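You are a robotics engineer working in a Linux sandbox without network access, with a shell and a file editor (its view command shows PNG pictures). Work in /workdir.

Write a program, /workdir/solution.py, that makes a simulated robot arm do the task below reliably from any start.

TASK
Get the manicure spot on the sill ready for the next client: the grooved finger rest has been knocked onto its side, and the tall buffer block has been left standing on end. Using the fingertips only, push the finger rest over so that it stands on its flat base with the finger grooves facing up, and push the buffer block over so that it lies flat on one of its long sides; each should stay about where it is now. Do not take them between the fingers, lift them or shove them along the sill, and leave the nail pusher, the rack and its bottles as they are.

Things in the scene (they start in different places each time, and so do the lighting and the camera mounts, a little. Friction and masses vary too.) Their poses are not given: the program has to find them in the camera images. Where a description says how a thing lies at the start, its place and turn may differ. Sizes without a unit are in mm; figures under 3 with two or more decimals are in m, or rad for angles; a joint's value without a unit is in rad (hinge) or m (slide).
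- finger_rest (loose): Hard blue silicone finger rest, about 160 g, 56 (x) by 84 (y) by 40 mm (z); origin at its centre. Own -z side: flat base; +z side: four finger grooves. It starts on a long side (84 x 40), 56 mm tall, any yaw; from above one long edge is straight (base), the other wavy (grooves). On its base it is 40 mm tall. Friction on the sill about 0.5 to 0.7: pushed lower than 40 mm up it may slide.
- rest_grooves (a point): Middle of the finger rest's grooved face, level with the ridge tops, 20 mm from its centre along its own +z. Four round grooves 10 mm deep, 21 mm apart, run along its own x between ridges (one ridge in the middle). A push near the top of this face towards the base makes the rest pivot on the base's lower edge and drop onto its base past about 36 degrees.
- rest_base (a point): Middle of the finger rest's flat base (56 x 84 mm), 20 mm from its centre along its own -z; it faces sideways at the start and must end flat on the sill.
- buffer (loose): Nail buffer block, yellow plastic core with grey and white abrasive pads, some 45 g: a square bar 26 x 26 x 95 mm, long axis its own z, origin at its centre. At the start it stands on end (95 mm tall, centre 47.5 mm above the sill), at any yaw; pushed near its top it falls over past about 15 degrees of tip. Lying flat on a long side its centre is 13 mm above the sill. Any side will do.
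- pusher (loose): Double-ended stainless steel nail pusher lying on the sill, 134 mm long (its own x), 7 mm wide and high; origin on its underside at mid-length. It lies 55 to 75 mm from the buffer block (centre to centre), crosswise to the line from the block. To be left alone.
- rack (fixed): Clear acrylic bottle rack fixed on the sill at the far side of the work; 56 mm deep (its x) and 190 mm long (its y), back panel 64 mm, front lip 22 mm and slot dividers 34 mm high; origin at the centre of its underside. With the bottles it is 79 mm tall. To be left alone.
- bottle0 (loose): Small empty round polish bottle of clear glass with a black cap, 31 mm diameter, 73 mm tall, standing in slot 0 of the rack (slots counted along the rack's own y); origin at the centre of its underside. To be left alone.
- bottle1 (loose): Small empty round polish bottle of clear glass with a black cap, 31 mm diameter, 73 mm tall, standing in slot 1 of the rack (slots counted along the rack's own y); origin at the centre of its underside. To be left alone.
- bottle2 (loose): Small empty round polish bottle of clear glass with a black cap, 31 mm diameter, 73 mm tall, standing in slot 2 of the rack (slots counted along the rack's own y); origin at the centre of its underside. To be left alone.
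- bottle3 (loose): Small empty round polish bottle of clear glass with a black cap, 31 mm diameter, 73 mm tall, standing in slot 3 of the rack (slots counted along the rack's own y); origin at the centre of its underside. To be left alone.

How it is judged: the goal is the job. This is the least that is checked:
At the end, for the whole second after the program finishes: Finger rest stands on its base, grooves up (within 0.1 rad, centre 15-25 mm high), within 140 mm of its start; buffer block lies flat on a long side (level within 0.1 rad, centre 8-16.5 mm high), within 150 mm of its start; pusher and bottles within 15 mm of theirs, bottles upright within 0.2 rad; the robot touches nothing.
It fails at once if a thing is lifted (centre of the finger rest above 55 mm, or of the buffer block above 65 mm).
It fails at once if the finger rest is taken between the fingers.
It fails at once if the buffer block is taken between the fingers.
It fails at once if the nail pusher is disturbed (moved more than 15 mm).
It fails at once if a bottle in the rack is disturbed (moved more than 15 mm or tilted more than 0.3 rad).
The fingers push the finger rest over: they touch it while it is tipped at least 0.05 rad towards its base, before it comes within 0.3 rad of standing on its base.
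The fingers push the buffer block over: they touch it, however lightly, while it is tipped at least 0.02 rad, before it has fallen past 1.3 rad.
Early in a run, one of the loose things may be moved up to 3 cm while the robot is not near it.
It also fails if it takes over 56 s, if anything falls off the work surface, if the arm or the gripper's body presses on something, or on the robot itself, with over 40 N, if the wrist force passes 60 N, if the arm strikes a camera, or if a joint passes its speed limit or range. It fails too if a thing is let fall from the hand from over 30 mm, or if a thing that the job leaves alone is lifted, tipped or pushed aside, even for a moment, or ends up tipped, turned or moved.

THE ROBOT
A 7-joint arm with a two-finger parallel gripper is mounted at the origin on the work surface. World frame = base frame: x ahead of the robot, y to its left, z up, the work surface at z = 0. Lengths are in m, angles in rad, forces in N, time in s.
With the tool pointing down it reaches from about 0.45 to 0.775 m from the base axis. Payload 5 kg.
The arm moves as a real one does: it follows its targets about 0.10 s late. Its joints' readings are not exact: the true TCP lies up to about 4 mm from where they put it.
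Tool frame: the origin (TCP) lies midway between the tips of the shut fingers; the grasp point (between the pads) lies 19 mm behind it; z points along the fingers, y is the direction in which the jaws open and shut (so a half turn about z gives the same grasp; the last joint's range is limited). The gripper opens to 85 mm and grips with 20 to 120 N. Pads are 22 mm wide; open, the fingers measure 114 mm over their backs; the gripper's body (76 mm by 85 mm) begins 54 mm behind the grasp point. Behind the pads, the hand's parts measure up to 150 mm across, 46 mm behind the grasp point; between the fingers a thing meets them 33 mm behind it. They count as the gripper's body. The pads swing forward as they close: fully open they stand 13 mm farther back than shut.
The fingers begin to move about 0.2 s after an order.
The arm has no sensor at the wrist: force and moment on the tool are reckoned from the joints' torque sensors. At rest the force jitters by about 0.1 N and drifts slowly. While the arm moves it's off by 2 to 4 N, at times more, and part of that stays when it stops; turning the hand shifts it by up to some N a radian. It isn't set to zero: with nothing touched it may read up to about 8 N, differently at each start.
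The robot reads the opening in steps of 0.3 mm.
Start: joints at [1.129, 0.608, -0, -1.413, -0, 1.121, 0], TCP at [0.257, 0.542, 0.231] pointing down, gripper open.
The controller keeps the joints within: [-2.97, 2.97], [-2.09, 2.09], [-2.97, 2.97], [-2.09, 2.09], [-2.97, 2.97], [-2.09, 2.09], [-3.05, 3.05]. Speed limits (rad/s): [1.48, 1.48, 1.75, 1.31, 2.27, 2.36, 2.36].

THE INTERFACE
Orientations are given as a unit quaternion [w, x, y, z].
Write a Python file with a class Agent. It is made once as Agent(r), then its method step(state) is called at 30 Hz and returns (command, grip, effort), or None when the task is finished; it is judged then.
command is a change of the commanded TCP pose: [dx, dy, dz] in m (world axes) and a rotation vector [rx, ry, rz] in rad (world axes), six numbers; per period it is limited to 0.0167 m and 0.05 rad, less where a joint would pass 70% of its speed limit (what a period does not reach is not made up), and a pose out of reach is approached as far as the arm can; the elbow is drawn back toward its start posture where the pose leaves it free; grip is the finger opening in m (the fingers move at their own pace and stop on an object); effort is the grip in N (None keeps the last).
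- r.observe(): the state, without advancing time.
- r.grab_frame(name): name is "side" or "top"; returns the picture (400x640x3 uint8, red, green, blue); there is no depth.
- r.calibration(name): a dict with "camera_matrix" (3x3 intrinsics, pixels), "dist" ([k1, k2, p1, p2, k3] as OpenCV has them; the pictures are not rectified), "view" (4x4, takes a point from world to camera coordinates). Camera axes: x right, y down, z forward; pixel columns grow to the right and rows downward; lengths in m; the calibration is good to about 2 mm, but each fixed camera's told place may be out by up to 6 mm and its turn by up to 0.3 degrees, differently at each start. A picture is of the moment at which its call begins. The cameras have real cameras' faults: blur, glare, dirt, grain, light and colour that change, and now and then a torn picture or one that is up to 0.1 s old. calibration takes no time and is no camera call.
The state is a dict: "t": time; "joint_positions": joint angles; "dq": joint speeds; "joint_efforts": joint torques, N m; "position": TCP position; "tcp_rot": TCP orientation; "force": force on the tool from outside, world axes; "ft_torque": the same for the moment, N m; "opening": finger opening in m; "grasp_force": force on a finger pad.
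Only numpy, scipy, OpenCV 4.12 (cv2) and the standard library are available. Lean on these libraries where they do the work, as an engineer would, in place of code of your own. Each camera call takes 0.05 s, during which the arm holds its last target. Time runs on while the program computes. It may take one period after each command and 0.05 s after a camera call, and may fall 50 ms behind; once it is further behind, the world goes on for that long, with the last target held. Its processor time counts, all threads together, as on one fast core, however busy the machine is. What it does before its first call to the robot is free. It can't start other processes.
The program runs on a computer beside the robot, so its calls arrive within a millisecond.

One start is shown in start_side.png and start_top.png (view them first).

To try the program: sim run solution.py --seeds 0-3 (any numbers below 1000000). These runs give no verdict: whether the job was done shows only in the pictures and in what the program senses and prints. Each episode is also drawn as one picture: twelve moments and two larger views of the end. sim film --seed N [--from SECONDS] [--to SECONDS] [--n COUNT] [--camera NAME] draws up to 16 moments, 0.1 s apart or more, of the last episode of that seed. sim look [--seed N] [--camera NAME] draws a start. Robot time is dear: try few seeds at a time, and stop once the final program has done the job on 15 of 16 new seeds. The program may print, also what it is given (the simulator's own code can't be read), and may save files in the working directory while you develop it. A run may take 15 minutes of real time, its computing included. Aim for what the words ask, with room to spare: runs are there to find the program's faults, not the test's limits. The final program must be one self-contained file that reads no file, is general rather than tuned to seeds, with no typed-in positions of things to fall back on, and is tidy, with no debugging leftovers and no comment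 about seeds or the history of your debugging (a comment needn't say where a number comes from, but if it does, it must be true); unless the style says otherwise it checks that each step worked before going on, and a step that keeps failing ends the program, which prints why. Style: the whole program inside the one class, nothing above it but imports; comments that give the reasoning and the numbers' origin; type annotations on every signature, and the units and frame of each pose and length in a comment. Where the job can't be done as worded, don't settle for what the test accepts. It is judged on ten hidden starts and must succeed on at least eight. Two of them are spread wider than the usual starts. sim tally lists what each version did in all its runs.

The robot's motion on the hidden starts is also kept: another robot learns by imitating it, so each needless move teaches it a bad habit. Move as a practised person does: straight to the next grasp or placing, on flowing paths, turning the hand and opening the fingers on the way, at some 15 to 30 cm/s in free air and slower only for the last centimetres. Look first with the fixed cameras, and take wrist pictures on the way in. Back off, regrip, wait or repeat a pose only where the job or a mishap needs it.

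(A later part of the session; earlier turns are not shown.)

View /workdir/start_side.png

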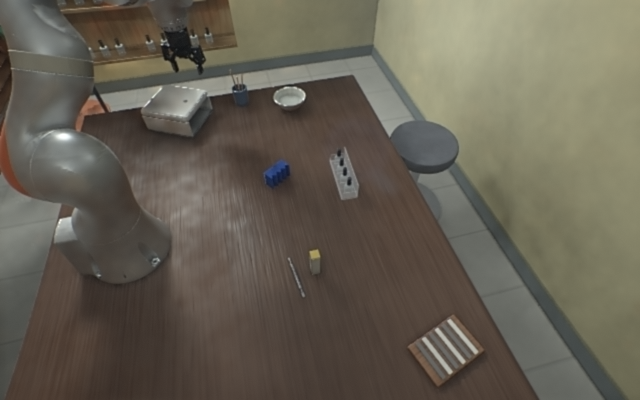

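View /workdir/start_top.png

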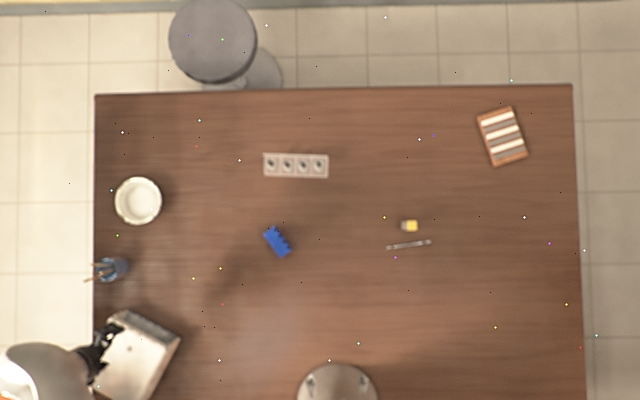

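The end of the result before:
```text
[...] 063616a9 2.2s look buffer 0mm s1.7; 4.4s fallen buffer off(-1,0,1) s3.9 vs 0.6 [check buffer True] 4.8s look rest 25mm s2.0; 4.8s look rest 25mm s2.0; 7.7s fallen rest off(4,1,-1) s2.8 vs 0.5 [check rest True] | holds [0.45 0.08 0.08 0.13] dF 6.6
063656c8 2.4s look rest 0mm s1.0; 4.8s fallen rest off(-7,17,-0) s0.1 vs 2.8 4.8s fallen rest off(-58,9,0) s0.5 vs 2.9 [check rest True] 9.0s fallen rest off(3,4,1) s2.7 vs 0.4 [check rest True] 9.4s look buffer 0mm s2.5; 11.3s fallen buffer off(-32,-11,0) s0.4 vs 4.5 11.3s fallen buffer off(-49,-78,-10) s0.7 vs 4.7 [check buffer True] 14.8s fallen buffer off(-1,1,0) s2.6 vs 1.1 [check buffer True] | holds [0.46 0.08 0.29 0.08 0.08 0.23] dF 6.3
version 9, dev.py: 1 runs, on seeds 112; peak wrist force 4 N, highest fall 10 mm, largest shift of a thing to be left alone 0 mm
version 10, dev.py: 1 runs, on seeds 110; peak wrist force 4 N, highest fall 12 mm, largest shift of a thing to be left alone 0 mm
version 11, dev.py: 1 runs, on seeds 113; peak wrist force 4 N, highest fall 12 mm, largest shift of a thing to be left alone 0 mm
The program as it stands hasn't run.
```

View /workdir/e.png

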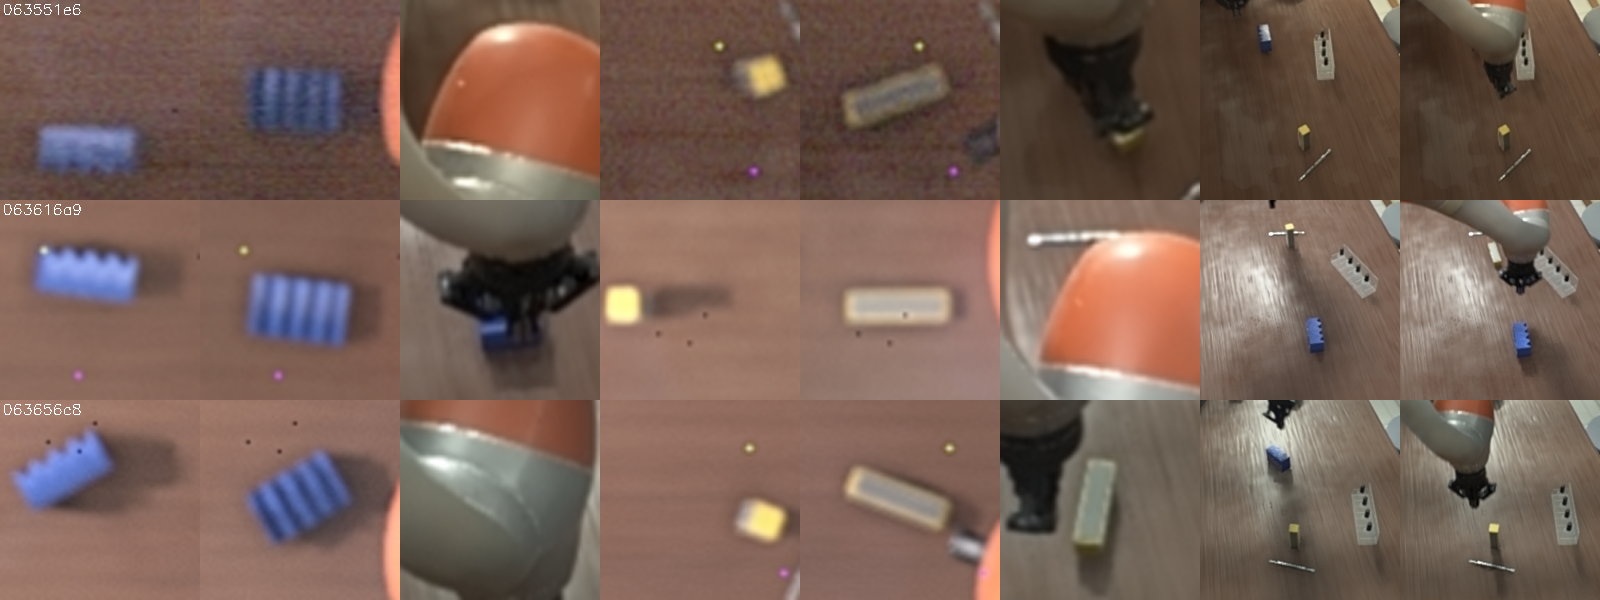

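```bash
cd /workdir; cat solution.py | sed -n 1,400p; awk 'length>125{print FILENAME": "FNR": "length}' solution.py; wc -l solution.py
```

```bash
cd /workdir; sed -n '400,$p' solution.py
```

```text
from collections import deque
from itertools import product
from typing import Generator, Iterator, Optional

import cv2
import numpy as np
from scipy.interpolate import BSpline
from scipy.optimize import least_squares
from scipy.signal import fftconvolve
from scipy.spatial.transform import Rotation


class Agent:
    """Pushes the finger rest onto its base and the buffer block onto its side with the shut fingers.

    Both things are found by fitting their known shapes to the two fixed cameras' pictures. The hand
    then sweeps through one stroke per thing without stopping, looks again on the way in, and checks
    each result in the top picture.

    Lengths are in m and angles in rad, in the world frame unless a comment says otherwise.
    A "pose" is [x, y, yaw] of a thing on the sill; an "area" is [[x_min, y_min], [x_max, y_max]].
    """

    PERIOD = 1 / 30  # s
    CAMERAS = ("top", "side")
    # The side camera looks obliquely, so its calibration error counts for more on the sill.
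    TRUST = {"top": 0.6, "side": 0.4}
    BLUR = {"top": 1.3, "side": 0.9}  # pixels; about what makes drawn shapes match sample pictures
    AREA = np.array([[0.33, -0.43], [0.90, 0.43]])  # searched part of the sill: the arm's reach and a margin
    CELL = 0.003  # m per cell of a plan view, about one pixel of the top camera

    # Half length (along yaw), half width and height of each thing as it starts, m, from the task's sizes.
    # The rest's yaw points from its grooves to its base, which is the way it must be pushed.
    BOXES = {"rest": (0.020, 0.042, 0.056), "buffer": (0.013, 0.013, 0.095),
             "pusher": (0.067, 0.004, 0.007), "rack": (0.095, 0.028, 0.079)}

    # Control points of the strokes: [distance of the finger's back past the pushed face, height of the tip], m.
    # The rest pivots on its far edge, so the touched point rises at about 40 degrees at first. A level
    # push would rub down on it and could shove it; this stroke rises with it. It meets the face 39 to
    # 49 mm up even if that is 8 mm off, and ends some 12 mm past the 40 mm that tip it by 36 degrees.
    # The buffer, touched 78 mm up, falls after 78 mm * tan(15 deg) = 21 mm; 15 mm more allow for pose error.
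    STROKES = {"rest": np.array([[-0.018, 0.036], [-0.012, 0.036], [0.0, 0.044], [0.022, 0.057], [0.052, 0.061]]),
               "buffer": np.array([[-0.018, 0.078], [0.0, 0.078], [0.020, 0.078], [0.036, 0.082]])}
    FINGER_BACK = 0.008  # m from the TCP to the back of a shut fingertip, along tool y
    # Spheres that cover the shut hand: [offset along tool y, height above the TCP, radius], m.
    HAND = np.array([[0, 0.008, 0.011], [0, 0.035, 0.016], [-0.020, 0.055, 0.018], [0.020, 0.055, 0.018],
                     [-0.040, 0.090, 0.028], [0.040, 0.090, 0.028], [0, 0.110, 0.042]])
    REACH = (0.45, 0.775)  # m from the base axis, tool pointing down

    FREE_SPEED = 0.25  # m/s
    RADIAL_SPEED = 0.14  # m/s from or to the base; keeps the elbow under 70% of its limit with the arm stretched
    PUSH_SPEED = 0.07  # m/s; slow enough that the things are pushed over, not flicked
    ACCELERATION = 0.8  # m/s^2
    TURN_SPEED = 1.05  # rad/s; with the base's turn added, the last joint stays under 70% of its limit
    FORCE_LIMIT = 20.0  # N of change; a push takes about 1 N and the reading is off by 4 N or so
    MAX_PUSHES = 3  # per thing
    LEAST_SCORE = 0.6  # of a believable fit; a true one scores about 1 to 4 (see locate)

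    class Failure(Exception):
        """A step that cannot be done; the message says why."""

    def __init__(self, r: object) -> None:
        cv2.setNumThreads(1)
        self.r = r
        self.shapes = self.build_shapes()
        self.cal = {cam: r.calibration(cam) for cam in self.CAMERAS}
        self.eye = {cam: np.linalg.inv(c["view"])[:3, 3] for cam, c in self.cal.items()}  # camera positions
        self.state = r.observe()
        self.target = np.array(self.state["position"], float)  # commanded TCP position
        self.velocity = np.zeros(3)  # commanded, m/s
        w, x, y, z = self.state["tcp_rot"]
        tool_x = Rotation.from_quat([x, y, z, w]).apply([1, 0, 0])
        self.yaw = self.yaw_goal = float(np.arctan2(tool_x[1], tool_x[0]))  # commanded heading of tool x
        self.yaw_rate = 0.0  # rad/s
        self.idle_force = np.array(self.state["force"], float)  # N, with nothing touched
        self.route: deque = deque()  # TCP positions still to command, one per period
        self.poses: dict = {}  # name -> pose
        self.offsets: dict = {}  # (name, camera) -> that camera's pose minus the fused pose
        self.standing: list = []  # things still to be pushed, in order
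        self.unchecked: list = []  # things pushed but not yet seen to have fallen
        self.fall_yaw: dict = {}  # name -> heading of its planned or latest push
        self.script = self.job()

    def step(self, state: dict) -> Optional[tuple]:
        self.state = state
        try:
            return next(self.script, None)
        except self.Failure as reason:
            print(f"Stopped: {reason}")
            return None

    # ------------------------------------------------------------------ the job

    def job(self) -> Iterator[tuple]:
        """Push the nearer thing, then the other; a push that did not work is made again."""
        self.survey()
        self.standing = sorted(self.STROKES, key=lambda name: np.linalg.norm(self.poses[name][:2] - self.target[:2]))
        pushes = dict.fromkeys(self.standing, 0)
        while self.standing or self.unchecked:
            if not self.standing:
                yield from self.withdraw(self.unchecked)
                for name in list(self.unchecked):
                    if not (self.check(name) or self.check(name)):
                        raise self.Failure(f"cannot see how the {name} lies after its push")
                continue
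            name = self.standing[0]
            if pushes[name] == self.MAX_PUSHES:
                raise self.Failure(f"the {name} is still standing after {self.MAX_PUSHES} pushes")
            if (yield from self.topple(name)):
                pushes[name] += 1
                self.unchecked.append(self.standing.pop(0))
        print("Done: the rest stands on its base and the buffer lies flat.")

    def topple(self, name: str) -> Generator[tuple, None, bool]:
        """Go to a thing and push it over. False if, on the way, the push before is seen to have failed."""
        left_at_look = self.plan_push(name)
        earlier = list(self.unchecked)
        while self.route:
            yield self.advance()
            if earlier and len(self.route) > left_at_look and self.in_view("top", earlier[0], self.state["position"]):
                self.check(earlier.pop(0))
                if self.standing[0] != name:
                    return False
            elif len(self.route) == left_at_look and self.has_moved(name):
                self.plan_push(name)
                earlier, left_at_look = [], -1
        return True

    def withdraw(self, names: list) -> Iterator[tuple]:
        """Rise from the last stroke and stop at the nearest place that shows the things to the top camera."""
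        height = self.BOXES["buffer"][2] + 0.035  # above everything, even a buffer left standing
        for distance in np.arange(0.04, 0.40, 0.02):
            ends = [np.r_[self.target[:2] + distance * self.heading(a), height] for a in np.arange(16) * np.pi / 8]
            ends = [end for end in ends if not self.beyond_reach(end) and all(self.in_view("top", n, end) for n in names)]
            if ends:
                break
        else:
            raise self.Failure("no place within reach leaves the top camera a view of the things")
        end = max(ends, key=lambda point: point @ self.velocity)
        lead = self.target + 0.2 * self.velocity
        path = self.curve([self.target, lead, np.r_[0.8 * lead[:2] + 0.2 * end[:2], height], end])
        self.route = self.timed(path, np.r_[np.full(len(path) - 1, self.FREE_SPEED), 0])
        self.route.extend([end] * 4)  # the arm follows 0.1 s late
        while self.route:
            yield self.advance()
        # At rest, any part of a command that the arm could not follow shows, and is forgotten.
        self.target = np.array(self.state["position"], float)

    # ------------------------------------------------------------------ planning

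    def plan_push(self, name: str) -> int:
        """Lay the route to and through a thing's stroke. Returns how many periods are left at the last look."""
        yaw = self.fall_yaw[name] = self.poses[name][2] if name == "rest" else self.choose_fall()
        stroke = self.stroke(name, yaw)
        things = ["pusher", "rack", *self.standing]
        # At the knuckles' height the rack's box stands 12 mm out from the bottles, so a little overlap is no contact.
        if self.hand_gap(stroke, yaw, [other for other in things if other != name]).min() < -0.005:
            raise self.Failure(f"the fingers have no room to push the {name}")
        self.yaw_goal = self.hand_yaw(stroke[0], yaw)

        # Of the approach curves that keep clear, take the quickest; if none quite does, the clearest.
        options = []
        for path in self.approaches(stroke[0], yaw):
            gaps = self.hand_gap(path, yaw, things)
            # 25 mm of room is wanted, tapering to what the curve's ends have.
            wanted = [gaps[end] - 0.003 + 0.25 * np.linalg.norm(path - path[end], axis=1) for end in (0, -1)]
            lack = max(0.0, np.max(np.minimum(0.025, np.minimum(*wanted)) - gaps))
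            # The hand must have finished turning when the stroke begins.
            length = np.linalg.norm(np.diff(path, axis=0), axis=1).sum()
            speed = min(self.FREE_SPEED, length / (abs(self.yaw_goal - self.yaw) / self.TURN_SPEED + 0.1))
            route = self.timed(np.vstack([path, stroke]), np.repeat([speed, self.PUSH_SPEED], [len(path) - 1, len(stroke) + 1]))
            options.append((lack, len(route), route))
        self.route = min(options, key=lambda option: option[:2])[2]

        # The thing may be moved by 30 mm while the hand is away. So look as late as the side camera
        # can see it, but with 50 mm left between it and the hand in which to change course.
        near = np.argmax(self.hand_gap(np.array(self.route), yaw, [name]) < 0.05)
        last = next((i for i in range(near - 1, -1, -1) if self.in_view("side", name, self.route[i])), None)
        return -1 if last is None else len(self.route) - 1 - last

    def stroke(self, name: str, yaw: float) -> np.ndarray:
        """TCP positions of the push along the heading yaw."""
        past, height = self.curve(self.STROKES[name]).T
        along = past - self.BOXES[name][0] - self.FINGER_BACK
        return np.c_[self.poses[name][:2] + np.outer(along, self.heading(yaw)), height]

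    def hand_yaw(self, point: np.ndarray, yaw: float) -> float:
        """Heading of tool x for a push along yaw at a TCP position.

        Tool y goes along the push, so that one finger's 22 mm wide back does it and nothing can get between
        the fingers. Of the two ways round, this is the smaller turn that the last joint allows; with the
        tool down, that joint's angle is the bearing from the base less the tool's heading.
        """
        bearing = np.arctan2(point[1], point[0])
        headings = [h for h in yaw + np.pi * np.arange(-4.5, 5) if abs(bearing - h) < 2.7]
        return min(headings, key=lambda h: abs(h - self.yaw))

    def choose_fall(self) -> float:
        """Heading square to one of the buffer's faces along which it has room to fall."""
        pose, others = self.poses["buffer"], ["pusher", "rack", "rest"]
        merits = {}
        for yaw in pose[2] + np.arange(4) * np.pi / 2:
            # It comes down as far as 108 mm ahead of its centre and may slide on a little.
            landing = np.c_[pose[:2] + np.outer(np.linspace(0.04, 0.12, 9), self.heading(yaw)), np.zeros(9)]
            room = min(self.box_distance(landing, other).min() for other in others) - self.BOXES["buffer"][1]
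            stroke = self.stroke("buffer", yaw)
            room = min(room, 2 * self.hand_gap(stroke, yaw, others).min())
            if room > 0.005:
                # 60 mm is ample even if a neighbour is moved by 30 mm; beyond that, less travel and turning win.
                turn = abs(self.hand_yaw(stroke[0], yaw) - self.yaw)
                effort = 0.1 * np.linalg.norm(stroke[0] - self.target) + 0.003 * turn
                merits[yaw] = min(room, 0.06) - effort - 2 * max(map(self.beyond_reach, stroke[[0, -1]]))
        if not merits:
            raise self.Failure("the buffer has no room to fall in any direction")
        return max(merits, key=merits.get)

    def approaches(self, entry: np.ndarray, yaw: float) -> Iterator[np.ndarray]:
        """Smooth curves that carry on the present motion, arch over and run level into a stroke's first point."""
        distance = np.linalg.norm(entry - self.target)
        lead = self.target + min(0.25, 0.15 * distance / (np.linalg.norm(self.velocity) + 1e-6)) * self.velocity
        # A long way is travelled well above the sill; a short change of course needs no hop.
        for run_in, rise in product((0.012, 0.025, 0.045), (0.0, 0.03, 0.06, 0.10)):
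            behind = entry - np.r_[run_in * self.heading(yaw), 0]
            over = behind + [0, 0, min(0.05, 0.25 * distance) + rise]
            climb = 0.75 * lead + 0.25 * over
            climb[2] = max(climb[2], over[2] - 0.02)
            yield self.curve([self.target, lead, climb, over, behind, entry], 3)

    @staticmethod
    def curve(controls: list, degree: int = 2) -> np.ndarray:
        """Points on the B-spline from the first control point to the last."""
        spans = len(controls) - degree
        knots = np.pad(np.arange(spans + 1), degree, mode="edge")
        return BSpline(knots, np.array(controls), degree)(np.linspace(0, spans, 25 * spans + 1))

    def timed(self, path: np.ndarray, limits: np.ndarray) -> deque:
        """One TCP position per period along a path: within its speed limits (m/s), slowing ahead of bends."""
        keep = np.r_[True, np.linalg.norm(np.diff(path, axis=0), axis=1) > 1e-6]
        path, limits = path[keep], limits[keep]
        lengths = np.linalg.norm(np.diff(path, axis=0), axis=1)
        travelled = np.r_[0, np.cumsum(lengths)]
        curvature = np.linalg.norm(np.gradient(np.gradient(path, travelled, axis=0), travelled, axis=0), axis=1)
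        radial = np.abs(np.gradient(np.hypot(path[:, 0], path[:, 1]), travelled))
        speeds = np.min([limits, np.sqrt(self.ACCELERATION / (curvature + 1e-6)), self.RADIAL_SPEED / (radial + 1e-6)], axis=0)
        speeds[0] = np.linalg.norm(self.velocity)
        gain = 2 * self.ACCELERATION * travelled  # v^2 changes by at most 2 a s, forwards and backwards
        squared = np.minimum.accumulate(speeds ** 2 - gain) + gain
        squared = np.minimum.accumulate((squared + gain)[::-1])[::-1] - gain
        speeds = np.sqrt(np.maximum(squared, 0))
        times = np.r_[0, np.cumsum(2 * lengths / (speeds[1:] + speeds[:-1]))]
        ticks = np.arange(1, int(times[-1] / self.PERIOD) + 1) * self.PERIOD
        return deque(np.stack([np.interp(ticks, times, axis) for axis in path.T], axis=1))

    def advance(self) -> tuple:
        """The command for the next period: along the route, turning the hand and shutting the fingers."""
        if np.linalg.norm(self.state["force"] - self.idle_force) > self.FORCE_LIMIT:
            raise self.Failure("the hand ran into something")
        move = self.route.popleft() - self.target
        self.target, self.velocity = self.target + move, move / self.PERIOD
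        wanted = np.clip(6 * (self.yaw_goal - self.yaw), -self.TURN_SPEED, self.TURN_SPEED)
        self.yaw_rate += np.clip(wanted - self.yaw_rate, -0.2, 0.2)
        self.yaw += self.yaw_rate * self.PERIOD
        return np.r_[move, 0, 0, self.yaw_rate * self.PERIOD], 0.0, 20.0

    # ------------------------------------------------------------------ geometry

    @staticmethod
    def heading(yaw: float) -> np.ndarray:
        return np.array([np.cos(yaw), np.sin(yaw)])

    @staticmethod
    def turn(yaw: float) -> np.ndarray:
        c, s = np.cos(yaw), np.sin(yaw)
        return np.array([[c, -s, 0], [s, c, 0], [0, 0, 1]])

    def beyond_reach(self, point: np.ndarray) -> float:
        """How far a TCP position lies outside the ring that the arm reaches with the tool down."""
        radius = np.hypot(*point[:2])
        return max(0.0, self.REACH[0] - radius, radius - self.REACH[1])

    def box_distance(self, points: np.ndarray, name: str) -> np.ndarray:
        """Distance from each point to the box around a thing."""
        pose = self.poses[name]
        local = (points - [*pose[:2], 0]) @ self.turn(pose[2])
        return np.linalg.norm(np.maximum(np.abs(local) - self.BOXES[name], 0), axis=-1)

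    def hand_gap(self, path: np.ndarray, yaw: float, names: list) -> np.ndarray:
        """Room between the hand and the things at each TCP position, with tool y along the heading yaw."""
        centres = path[:, None] + np.c_[np.outer(self.HAND[:, 0], self.heading(yaw)), self.HAND[:, 1]]
        return np.min([self.box_distance(centres, name) - self.HAND[:, 2] for name in names], axis=(0, 2))

    def landing(self, name: str) -> np.ndarray:
        """Pose expected after the push: a thing rolls over its far edge, by half its depth and half its height."""
        half_depth, _, height = self.BOXES[name]
        yaw = self.fall_yaw[name]
        return np.r_[self.poses[name][:2] + (half_depth + height / 2) * self.heading(yaw), yaw]

    def in_view(self, cam: str, name: str, tcp: np.ndarray) -> bool:
        """Whether the arm, with its TCP at tcp, leaves a camera's line of sight to a thing free."""
        if name in self.standing:
            spot, margin = np.r_[self.poses[name][:2], self.BOXES[name][2] / 2], self.BOXES[name][1] + 0.015
        else:
            spot, margin = np.r_[self.landing(name)[:2], 0.02], 0.07
        # Rough spheres up the hand to the wrist, 0.3 m above the TCP, and on along the forearm.
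        wrist, elbow = tcp + np.array([0, 0, 0.3]), np.r_[0.4 * tcp[:2], 0.72]
        centres = np.vstack([tcp + np.outer([0.015, 0.055, 0.10, 0.16, 0.23], [0, 0, 1]), np.linspace(wrist, elbow, 6)])
        radii = np.r_[0.012, 0.032, 0.06, 0.045, 0.06, np.full(6, 0.08)]
        sight = (self.eye[cam] - spot) / np.linalg.norm(self.eye[cam] - spot)
        along = np.maximum((centres - spot) @ sight, 0)
        apart = np.linalg.norm(centres - spot - np.outer(along, sight), axis=1)
        return bool(np.all(apart > radii + margin * (1 - along / np.linalg.norm(self.eye[cam] - spot))))

    # ------------------------------------------------------------------ looking

    def survey(self) -> None:
        """Find everything from the start posture, where the arm hides nothing."""
        for _ in range(4):
            images = {cam: self.picture(cam, 3) for cam in self.CAMERAS}
            doubt = self.find_all(images)
            if doubt is None:
                return
        raise self.Failure(doubt)

    def find_all(self, images: dict) -> Optional[str]:
        """Fill in the poses. Returns what is in doubt, or None."""
        rest_xy = self.find_colour(images, [-1, 0, 1], 0.040, 0.045, None)  # blue against red
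        buffer_xy = self.find_colour(images, [0, 1, -1], 0.095, 0.026, rest_xy)  # green against blue: yellow

        # Pushing the rest the wrong way cannot be undone, so two cues say which face is grooved:
        # which way round the shape fits better, and along which edge the picture ripples.
        guess = self.outline_rest(images["top"], rest_xy)
        ways = [{cam: self.locate(cam, images[cam], "rest", guess + [0, 0, flip], [0], 0.018) for cam in self.CAMERAS}
                for flip in (0, np.pi)]
        merits = [sum(score for _, score in fits.values())
                  + np.log(sum(self.ripple(cam, images[cam], pose) for cam, (pose, _) in fits.items())) for fits in ways]
        if abs(merits[0] - merits[1]) < 0.5:
            return "cannot tell which face of the rest is grooved"
        buffer_fits = {cam: self.locate(cam, images[cam], "buffer", np.r_[buffer_xy, 0], np.arange(6) * np.pi / 12, 0.018)
                       for cam in self.CAMERAS}

        for name, fits in (("rest", ways[np.argmax(merits)]), ("buffer", buffer_fits)):
            (top, top_score), (side, side_score) = fits["top"], fits["side"]
            # Calibration errors can set the two cameras some 25 mm apart.
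            if top_score + side_score < 2 * self.LEAST_SCORE or np.linalg.norm(top[:2] - side[:2]) > 0.03:
                return f"the cameras do not agree on a standing {name}"
            # The better fit has more say in the yaw.
            yaw = top[2] + self.yaw_apart(name, side[2], top[2]) * side_score ** 2 / (top_score ** 2 + side_score ** 2)
            self.poses[name] = np.r_[self.TRUST["top"] * top[:2] + self.TRUST["side"] * side[:2], yaw]
            for cam, (pose, _) in fits.items():
                self.offsets[name, cam] = np.r_[pose[:2] - self.poses[name][:2], 0]

        # The pusher's centre is within 75 mm of the buffer, or 105 mm if one of them has been moved.
        near_buffer = np.array([buffer_xy - 0.16, buffer_xy + 0.16])
        for name, area, yaw_count, radius in (("rack", self.AREA, 24, np.inf), ("pusher", near_buffer, 36, 0.11)):
            self.poses[name], contrast = self.find_bar(images["top"], name, area, yaw_count, radius)
            if contrast < 0.2:  # true ones give 0.35 to 0.65
                return f"cannot find the {name}"
        return None

    @staticmethod
    def yaw_apart(name: str, yaw: float, other: float) -> float:
        """Signed difference of two yaws; the square buffer looks the same after a quarter turn."""
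        cycle = np.pi / 2 if name == "buffer" else 2 * np.pi
        return (yaw - other + cycle / 2) % cycle - cycle / 2

    def has_moved(self, name: str) -> bool:
        """Last look on the way in. A picture may be torn, so a new pose counts only when it is seen twice."""
        offset = self.offsets[name, "side"]
        known = last = self.poses[name]
        for _ in range(4):
            seen, score = self.locate("side", self.picture("side", 1), name, known + offset, [-0.3, 0, 0.3], 0.04)
            if score < self.LEAST_SCORE:
                continue
            seen -= offset
            # The buffer's small top gives a coarse yaw, and it falls well enough if pushed a little askew.
            turned = abs(self.yaw_apart(name, seen[2], last[2])) > (0.15 if name == "rest" else 0.4)
            if np.linalg.norm(seen[:2] - last[:2]) < 0.005 and not turned:
                self.poses[name] = last
                break
            last = seen
        return self.poses[name] is not known

    def check(self, name: str) -> bool:
        """Judge a push in the top picture; False if the picture does not tell.

        A thing that is still standing goes back to the head of the queue, with its new pose.
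        That verdict needs the second, more thorough look.
        """
        offset = self.offsets[name, "top"]
        landing = self.landing(name) + offset
        halfway = np.r_[(landing[:2] + self.poses[name][:2] + offset[:2]) / 2, self.poses[name][2]]
        # The quick look tries only the expected yaw, so it must be twice as sure.
        for frames, turns, spread, least in ((1, [0], 0.035, 2 * self.LEAST_SCORE),
                                             (3, np.linspace(-1.2, 1.2, 11), 0.07, self.LEAST_SCORE)):
            image = self.picture("top", frames)
            _, fallen = self.locate("top", image, f"fallen {name}", landing, turns, spread)
            pose, standing = self.locate("top", image, name, halfway, turns, spread + 0.015)
            if fallen > max(standing, least):
                self.unchecked.remove(name)
                return True
solution.py: 171: 128
solution.py: 244: 127
solution.py: 485: 126
solution.py: 591: 133
629 solution.py
```

```text
                return True
        if standing < max(fallen + 0.2, self.LEAST_SCORE):
            return False
        print(f"The {name} is still standing.")
        self.poses[name] = pose - offset
        self.unchecked.remove(name)
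        self.standing.insert(0, name)
        return True

    def picture(self, cam: str, count: int) -> np.ndarray:
        """One frame, or the median of several against grain and tears, with hot pixels taken out."""
        frames = [self.r.grab_frame(cam) for _ in range(count)]
        image = frames[0]
        if count == 3:
            a, b, c = frames
            image = np.maximum(np.minimum(a, b), np.minimum(np.maximum(a, b), c))
        smooth = cv2.medianBlur(image, 3)
        return np.where(cv2.absdiff(image, smooth) > 50, smooth, image).astype(np.float32)

    def project(self, cam: str, points: np.ndarray) -> np.ndarray:
        """World points to pixels [column, row]."""
        c = self.cal[cam]
        local = points @ c["view"][:3, :3].T + c["view"][:3, 3]
        return cv2.projectPoints(local, np.zeros(3), np.zeros(3), c["camera_matrix"], c["dist"])[0][:, 0]

    def plan_view(self, cam: str, image: np.ndarray, z: float, area: np.ndarray) -> np.ndarray:
        """Log colours of the level plane at height z; rows run along world x and columns along y."""
        c = self.cal[cam]
        cell_to_world = np.array([[0, self.CELL, area[0, 0]], [self.CELL, 0, area[0, 1]], [0, 0, z], [0, 0, 1]])
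        rows, cols = np.round((area[1] - area[0]) / self.CELL).astype(int)
        maps = cv2.initUndistortRectifyMap(c["camera_matrix"], c["dist"], np.linalg.inv(c["view"][:3] @ cell_to_world),
                                           np.eye(3), (cols, rows), cv2.CV_32FC1)
        # Logs make colour contrasts independent of the light; the 20 keeps grain in dark parts small.
        return np.log(cv2.remap(image, *maps, cv2.INTER_LINEAR, borderMode=cv2.BORDER_REPLICATE) + 20)

    def find_colour(self, images: dict, mix: list, z: float, size: float, avoid: Optional[np.ndarray]) -> np.ndarray:
        """[x, y] where both cameras show a spot of about this size, at height z, that is high in a mix of R, G, B."""
        n = int(size / self.CELL) | 1
        score = 0
        for cam, image in images.items():
            colour = cv2.blur(self.plan_view(cam, image, z, self.AREA) @ np.float32(mix), (n // 2, n // 2))
            spots = cv2.morphologyEx(colour, cv2.MORPH_TOPHAT, np.ones((2 * n + 1, 2 * n + 1), np.uint8))
            score = score + np.sqrt(np.maximum(cv2.GaussianBlur(spots, (0, 0), n / 4), 0))
        if avoid is not None:
            cv2.circle(score, self.cell(avoid, self.AREA), int(0.08 / self.CELL), 0, -1)
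        return self.AREA[0] + self.CELL * np.array(np.unravel_index(score.argmax(), score.shape))

    def outline_rest(self, image: np.ndarray, xy: np.ndarray) -> np.ndarray:
        """Rough pose of the blue patch near xy in the top picture; the yaw may be half a turn out."""
        area = np.array([xy - 0.09, xy + 0.09])
        view = cv2.GaussianBlur(self.plan_view("top", image, 0.045, area), (0, 0), 1)
        blue = view[..., 2] - view[..., 0]
        mask = np.uint8(blue >= (np.median(blue) + np.percentile(blue, 95)) / 2)  # the rest fills 10% of the area
        _, labels, stats, _ = cv2.connectedComponentsWithStats(mask)
        m = cv2.moments(np.uint8(labels == 1 + stats[1:, cv2.CC_STAT_AREA].argmax()))
        centre = area[0] + self.CELL * np.array([m["m01"], m["m10"]]) / m["m00"]
        return np.r_[centre, 0.5 * np.arctan2(2 * m["mu11"], m["mu02"] - m["mu20"]) + np.pi / 2]

    def ripple(self, cam: str, image: np.ndarray, pose: np.ndarray) -> float:
        """Strength of the grooves' 21 mm wave along the top edge where this pose of the rest would have them."""
        across, along = np.linspace(-0.024, -0.006, 7), (np.arange(32) - 15.5) * 0.021 / 8  # in the rest's frame
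        x, y = np.meshgrid(across, along, indexing="ij")
        points = np.c_[x.ravel(), y.ravel(), np.full(x.size, self.BOXES["rest"][2])] @ self.turn(pose[2]).T + [*pose[:2], 0]
        pixels = self.project(cam, points).reshape(*x.shape, 2).astype(np.float32)
        strips = np.log(cv2.remap(image, pixels, None, cv2.INTER_LINEAR) + 20)
        wave = np.exp(2j * np.pi * along / 0.021) * np.hanning(34)[1:-1] / 16
        power = np.sum(np.abs(np.einsum("ijc,j->ic", strips - strips.mean(axis=1, keepdims=True), wave)) ** 2, axis=1)
        return float(np.sqrt(power.mean()))

    def find_bar(self, image: np.ndarray, name: str, area: np.ndarray, yaw_count: int, radius: float) -> tuple:
        """Pose and contrast of a pale, grey bar on the brown sill, within radius of the area's middle."""
        half_length, half_width, height = self.BOXES[name]
        view = self.plan_view("top", image, height / 2, area)
        paleness = view @ np.float32([-0.5, 0, 1])
        specks = cv2.morphologyEx(cv2.blur(view[..., 1], (3, 3)), cv2.MORPH_BLACKHAT, np.ones((9, 9), np.uint8))
        usable = np.ones_like(paleness)  # the blue rest would pass for a piece of such a bar
        cv2.circle(usable, self.cell(self.poses["rest"][:2], area), int(0.06 / self.CELL), 0, -1)
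        maps = cv2.merge([paleness, cv2.dilate(specks, np.ones((5, 5), np.uint8)), usable])
        n, half = max(paleness.shape), int(half_width / self.CELL)
        allowed = np.hypot(*(np.indices((n, n)) - n / 2)) * self.CELL < radius
        best = (np.zeros(3), -np.inf)
        for yaw in np.arange(yaw_count) * np.pi / yaw_count:
            # Turn the maps so that a bar of this yaw runs down the columns.
            rot = self.turn(-yaw)[:2, :2]
            to_plan = np.c_[rot, np.array(paleness.shape[::-1]) / 2 - rot @ [n / 2, n / 2]]
            pale, dark, valid = cv2.split(cv2.warpAffine(maps, to_plan, (n, n), flags=cv2.INTER_LINEAR | cv2.WARP_INVERSE_MAP,
                                                         borderValue=(float(paleness.mean()), 0, 0)))
            pale = cv2.blur(pale, (2, 5))
            # Both long edges must show; the root favours a steady contrast over a short, strong one.
            edge = np.minimum(*[np.roll(pale, s * max(half - 2, 0), 1) - np.roll(pale, s * (half + 3), 1) for s in (-1, 1)])
            score = cv2.blur(valid * np.sign(edge) * np.sqrt(np.abs(edge)), (1, int(2 * half_length / self.CELL) | 1))
            if name == "rack":
                # Glare can look like the rack's outline, but not like its row of four black caps, 45 mm apart.
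                caps = [np.roll(dark, round(k * 0.045 / self.CELL), 0) for k in (-1.5, -0.5, 0.5, 1.5)]
                score = (score + np.sqrt(np.min(caps, axis=0))) / 2
            _, value, _, cell = cv2.minMaxLoc(score * allowed)
            if value > best[1]:
                best = (np.r_[area[0] + self.CELL * (to_plan @ [*cell, 1])[::-1], yaw], value)
        return best

    def cell(self, xy: np.ndarray, area: np.ndarray) -> np.ndarray:
        """[column, row] of a world point in the plan view of an area."""
        return np.int32((xy - area[0]) / self.CELL)[::-1]

    # ------------------------------------------------------------------ fitting shapes to pictures

    @staticmethod
    def prism(outline: np.ndarray, length: float, axes: list, shades: list) -> dict:
        """An anticlockwise outline drawn out to a length and set on the sill, in the thing's frame.

        axes says which of (outline x, outline y, length) becomes x, y and z. Walls of one shade are lit alike.
        """
        n = len(outline)
        points = np.vstack([np.c_[outline, np.full(n, s * length / 2)] for s in (-1, 1)])[:, axes]
        points[:, 2] -= points[:, 2].min()
        edges = np.roll(outline, -1, axis=0) - outline
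        normals = np.vstack([np.c_[edges[:, 1], -edges[:, 0], np.zeros(n)], [0, 0, -1], [0, 0, 1]])[:, axes]
        faces = [[i, (i + 1) % n, (i + 1) % n + n, i + n] for i in range(n)] + [list(range(n)), list(range(n, 2 * n))]
        return {"points": points, "faces": faces, "normals": normals, "shades": shades + [max(shades) + 1] * 2, "walls": n}

    def build_shapes(self) -> dict:
        """The two things before and after their push; at 3 mm a pixel the round grooves look like a zigzag."""
        zigzag = [[-0.010 if i % 2 else -0.020, 0.042 - 0.0105 * i] for i in range(9)]
        rest = np.array([[0.020, -0.042], [0.020, 0.042]] + zigzag)
        square = 0.013 * np.array([[1, -1], [1, 1], [-1, 1], [-1, -1]])
        shapes = {"rest": self.prism(rest, 0.056, [0, 1, 2], [0, 1] + [2, 3] * 4 + [1]),
                  "fallen rest": self.prism(rest[::-1] * [-1, 1], 0.056, [2, 1, 0], [2, 3] * 4 + [1, 0, 1]),
                  "buffer": self.prism(square, 0.095, [0, 1, 2], [0, 1, 0, 1]),
                  "fallen buffer": self.prism(square, 0.095, [2, 1, 0], [0, 1, 0, 1])}
        # Lying down, the buffer shows a pad in a yellow rim about 3 mm wide; the rim stands out when the pad does not.
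        lying = shapes["fallen buffer"]
        lying["points"] = np.vstack([lying["points"], np.c_[np.sign(square) * [0.0445, 0.010], np.full(4, 0.026)]])
        lying["normals"] = np.vstack([lying["normals"], [0, 0, 1]])
        lying["faces"].append([8, 9, 10, 11])
        lying["shades"].append(3)
        for shape in shapes.values():
            shape["centres"] = np.array([shape["points"][face].mean(axis=0) for face in shape["faces"]])
        return shapes

    def corners(self, cam: str, shape: str, pose: np.ndarray) -> np.ndarray:
        """Pixels of a shape's corners."""
        return self.project(cam, self.shapes[shape]["points"] @ self.turn(pose[2]).T + [*pose[:2], 0])

    @staticmethod
    def detail(layers: np.ndarray) -> np.ndarray:
        """Edges only: this takes out the sill's colour and most of any glare or soft shadow."""
        return layers - cv2.blur(layers, (9, 9))

    def render(self, cam: str, shape: str, pose: np.ndarray, window: np.ndarray) -> np.ndarray:
        """Edge pictures of a shape in the window [column, row, width, height], one layer for each shade."""
        model, fine = self.shapes[shape], 4  # drawn four times finer, for sub-pixel edges
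        pixels = np.int32(np.round(((self.corners(cam, shape, pose) - window[:2] + 0.5) * fine - 0.5) * 16))
        to_eye = (self.eye[cam] - [*pose[:2], 0]) @ self.turn(pose[2]) - model["centres"]
        facing = np.sum(to_eye * model["normals"], axis=1) > 0
        canvas = np.zeros(window[:1:-1] * fine, np.uint8)
        far_walls_first = np.argsort(-np.linalg.norm(to_eye[:model["walls"]], axis=1))
        for i in [*far_walls_first, *range(model["walls"], len(facing))]:
            if facing[i]:
                cv2.fillPoly(canvas, [pixels[model["faces"][i]]], model["shades"][i] + 1, shift=4)
        layers = cv2.merge([cv2.resize(cv2.inRange(canvas, shade + 1, shade + 1), window[2:], interpolation=cv2.INTER_AREA)
                            for shade in range(max(model["shades"]) + 1)])
        return self.detail(cv2.GaussianBlur(np.float32(layers) / 255, (7, 7), self.BLUR[cam]))

    def window(self, cam: str, shape: str, poses: list) -> np.ndarray:
        """[column, row, width, height] around a shape in any of the poses, with a rim of sill."""
        pixels = np.vstack([self.corners(cam, shape, pose) for pose in poses])
        return np.array(cv2.boundingRect(np.float32(np.vstack([pixels - 6, pixels + 6]))))

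    def crop(self, image: np.ndarray, window: np.ndarray) -> np.ndarray:
        """Edge picture of a window."""
        return self.detail(cv2.getRectSubPix(image, window[2:], window[:2] + (window[2:] - 1) / 2))

    def locate(self, cam: str, image: np.ndarray, shape: str, guess: np.ndarray, turns: list, spread: float) -> tuple:
        """Pose and score of a shape, searched within spread of the guess and at each of the turns from its yaw.

        The faces' colours are unknown, so they are solved for by linear least squares at every trial pose.
        The score is the log of the factor by which the shape shrinks the colours' covariance: 0 for no fit.
        """
        poses = [guess + [0, 0, turn] for turn in turns]
        window = self.window(cam, shape, poses)
        ends = self.project(cam, np.array([[*guess[:2], 0.04]]) + np.array([[0, 0, 0], [1, 0, 0], [0, 1, 0]]) * spread)
        to_pixels = (ends[1:] - ends[0]).T / spread
        pad = int(np.abs(to_pixels).max() * spread) + 1
        scene = self.crop(image, window + [-pad, -pad, 2 * pad, 2 * pad])
        flat = scene.reshape(-1, 3)
        total = flat.T @ flat + len(flat) * np.eye(3)
        best, least = guess, np.inf
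        for pose in poses:
            # With orthonormal layers, the least-squares fit at every shift is just a set of correlations.
            layers = self.render(cam, shape, pose, window)
            layers = np.float32(layers @ self.whitener(layers.reshape(-1, layers.shape[2]), 0.01))
            match = fftconvolve(scene.transpose(2, 0, 1)[:, None], layers[::-1, ::-1].transpose(2, 0, 1)[None], "valid", axes=(2, 3))
            match = match.reshape(3, layers.shape[2], -1).transpose(2, 0, 1)
            left = np.linalg.det(total - match @ match.transpose(0, 2, 1))
            if left.min() < least:
                row, column = divmod(left.argmin(), 2 * pad + 1)
                best, least = pose + [*np.linalg.solve(to_pixels, [column - pad, row - pad]), 0], left.min()
        return self.refine(cam, image, shape, best)

    def refine(self, cam: str, image: np.ndarray, shape: str, guess: np.ndarray) -> tuple:
        """Sub-pixel pose and score of a shape from a guess that is within a pixel or so."""
        window = self.window(cam, shape, [guess])
        colours = self.crop(image, window).reshape(-1, 3)
        unit = np.array([0.001, 0.001, 0.04])  # difference steps: each moves an edge by a third of a pixel or so

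        def misfit(change: np.ndarray) -> np.ndarray:
            basis = self.render(cam, shape, guess + change * unit, window).reshape(len(colours), -1)
            return colours - basis @ np.linalg.solve(basis.T @ basis + 0.01 * np.eye(basis.shape[1]), basis.T @ colours)

        # Whitening plays down colour directions that the shape cannot explain, such as shadow and wood grain.
        # One grey level squared per pixel is added as a floor to the noise.
        white = self.whitener(misfit(np.zeros(3)), len(colours))

        def residual(change: np.ndarray) -> np.ndarray:
            return (misfit(change) @ white).ravel()

        # Over a pixel the misfit is nearly linear in the pose, so one set of central differences serves.
        slopes = np.stack([(residual(step) - residual(-step)) / 2 for step in np.eye(3)], axis=1)

        def jacobian(_: np.ndarray) -> np.ndarray:
            return slopes

        change = least_squares(residual, np.zeros(3), jacobian, method="lm", max_nfev=4).x
        before, after = (np.linalg.det(self.whitener(errors, len(colours))) for errors in (colours, misfit(change)))
        return guess + change * unit, float(2 * np.log(after / before))

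    @staticmethod
    def whitener(rows: np.ndarray, floor: float) -> np.ndarray:
        """Matrix that makes the columns of rows orthonormal; floor keeps it finite for empty columns."""
        return np.linalg.cholesky(np.linalg.inv(rows.T @ rows + floor * np.eye(rows.shape[1])))
```

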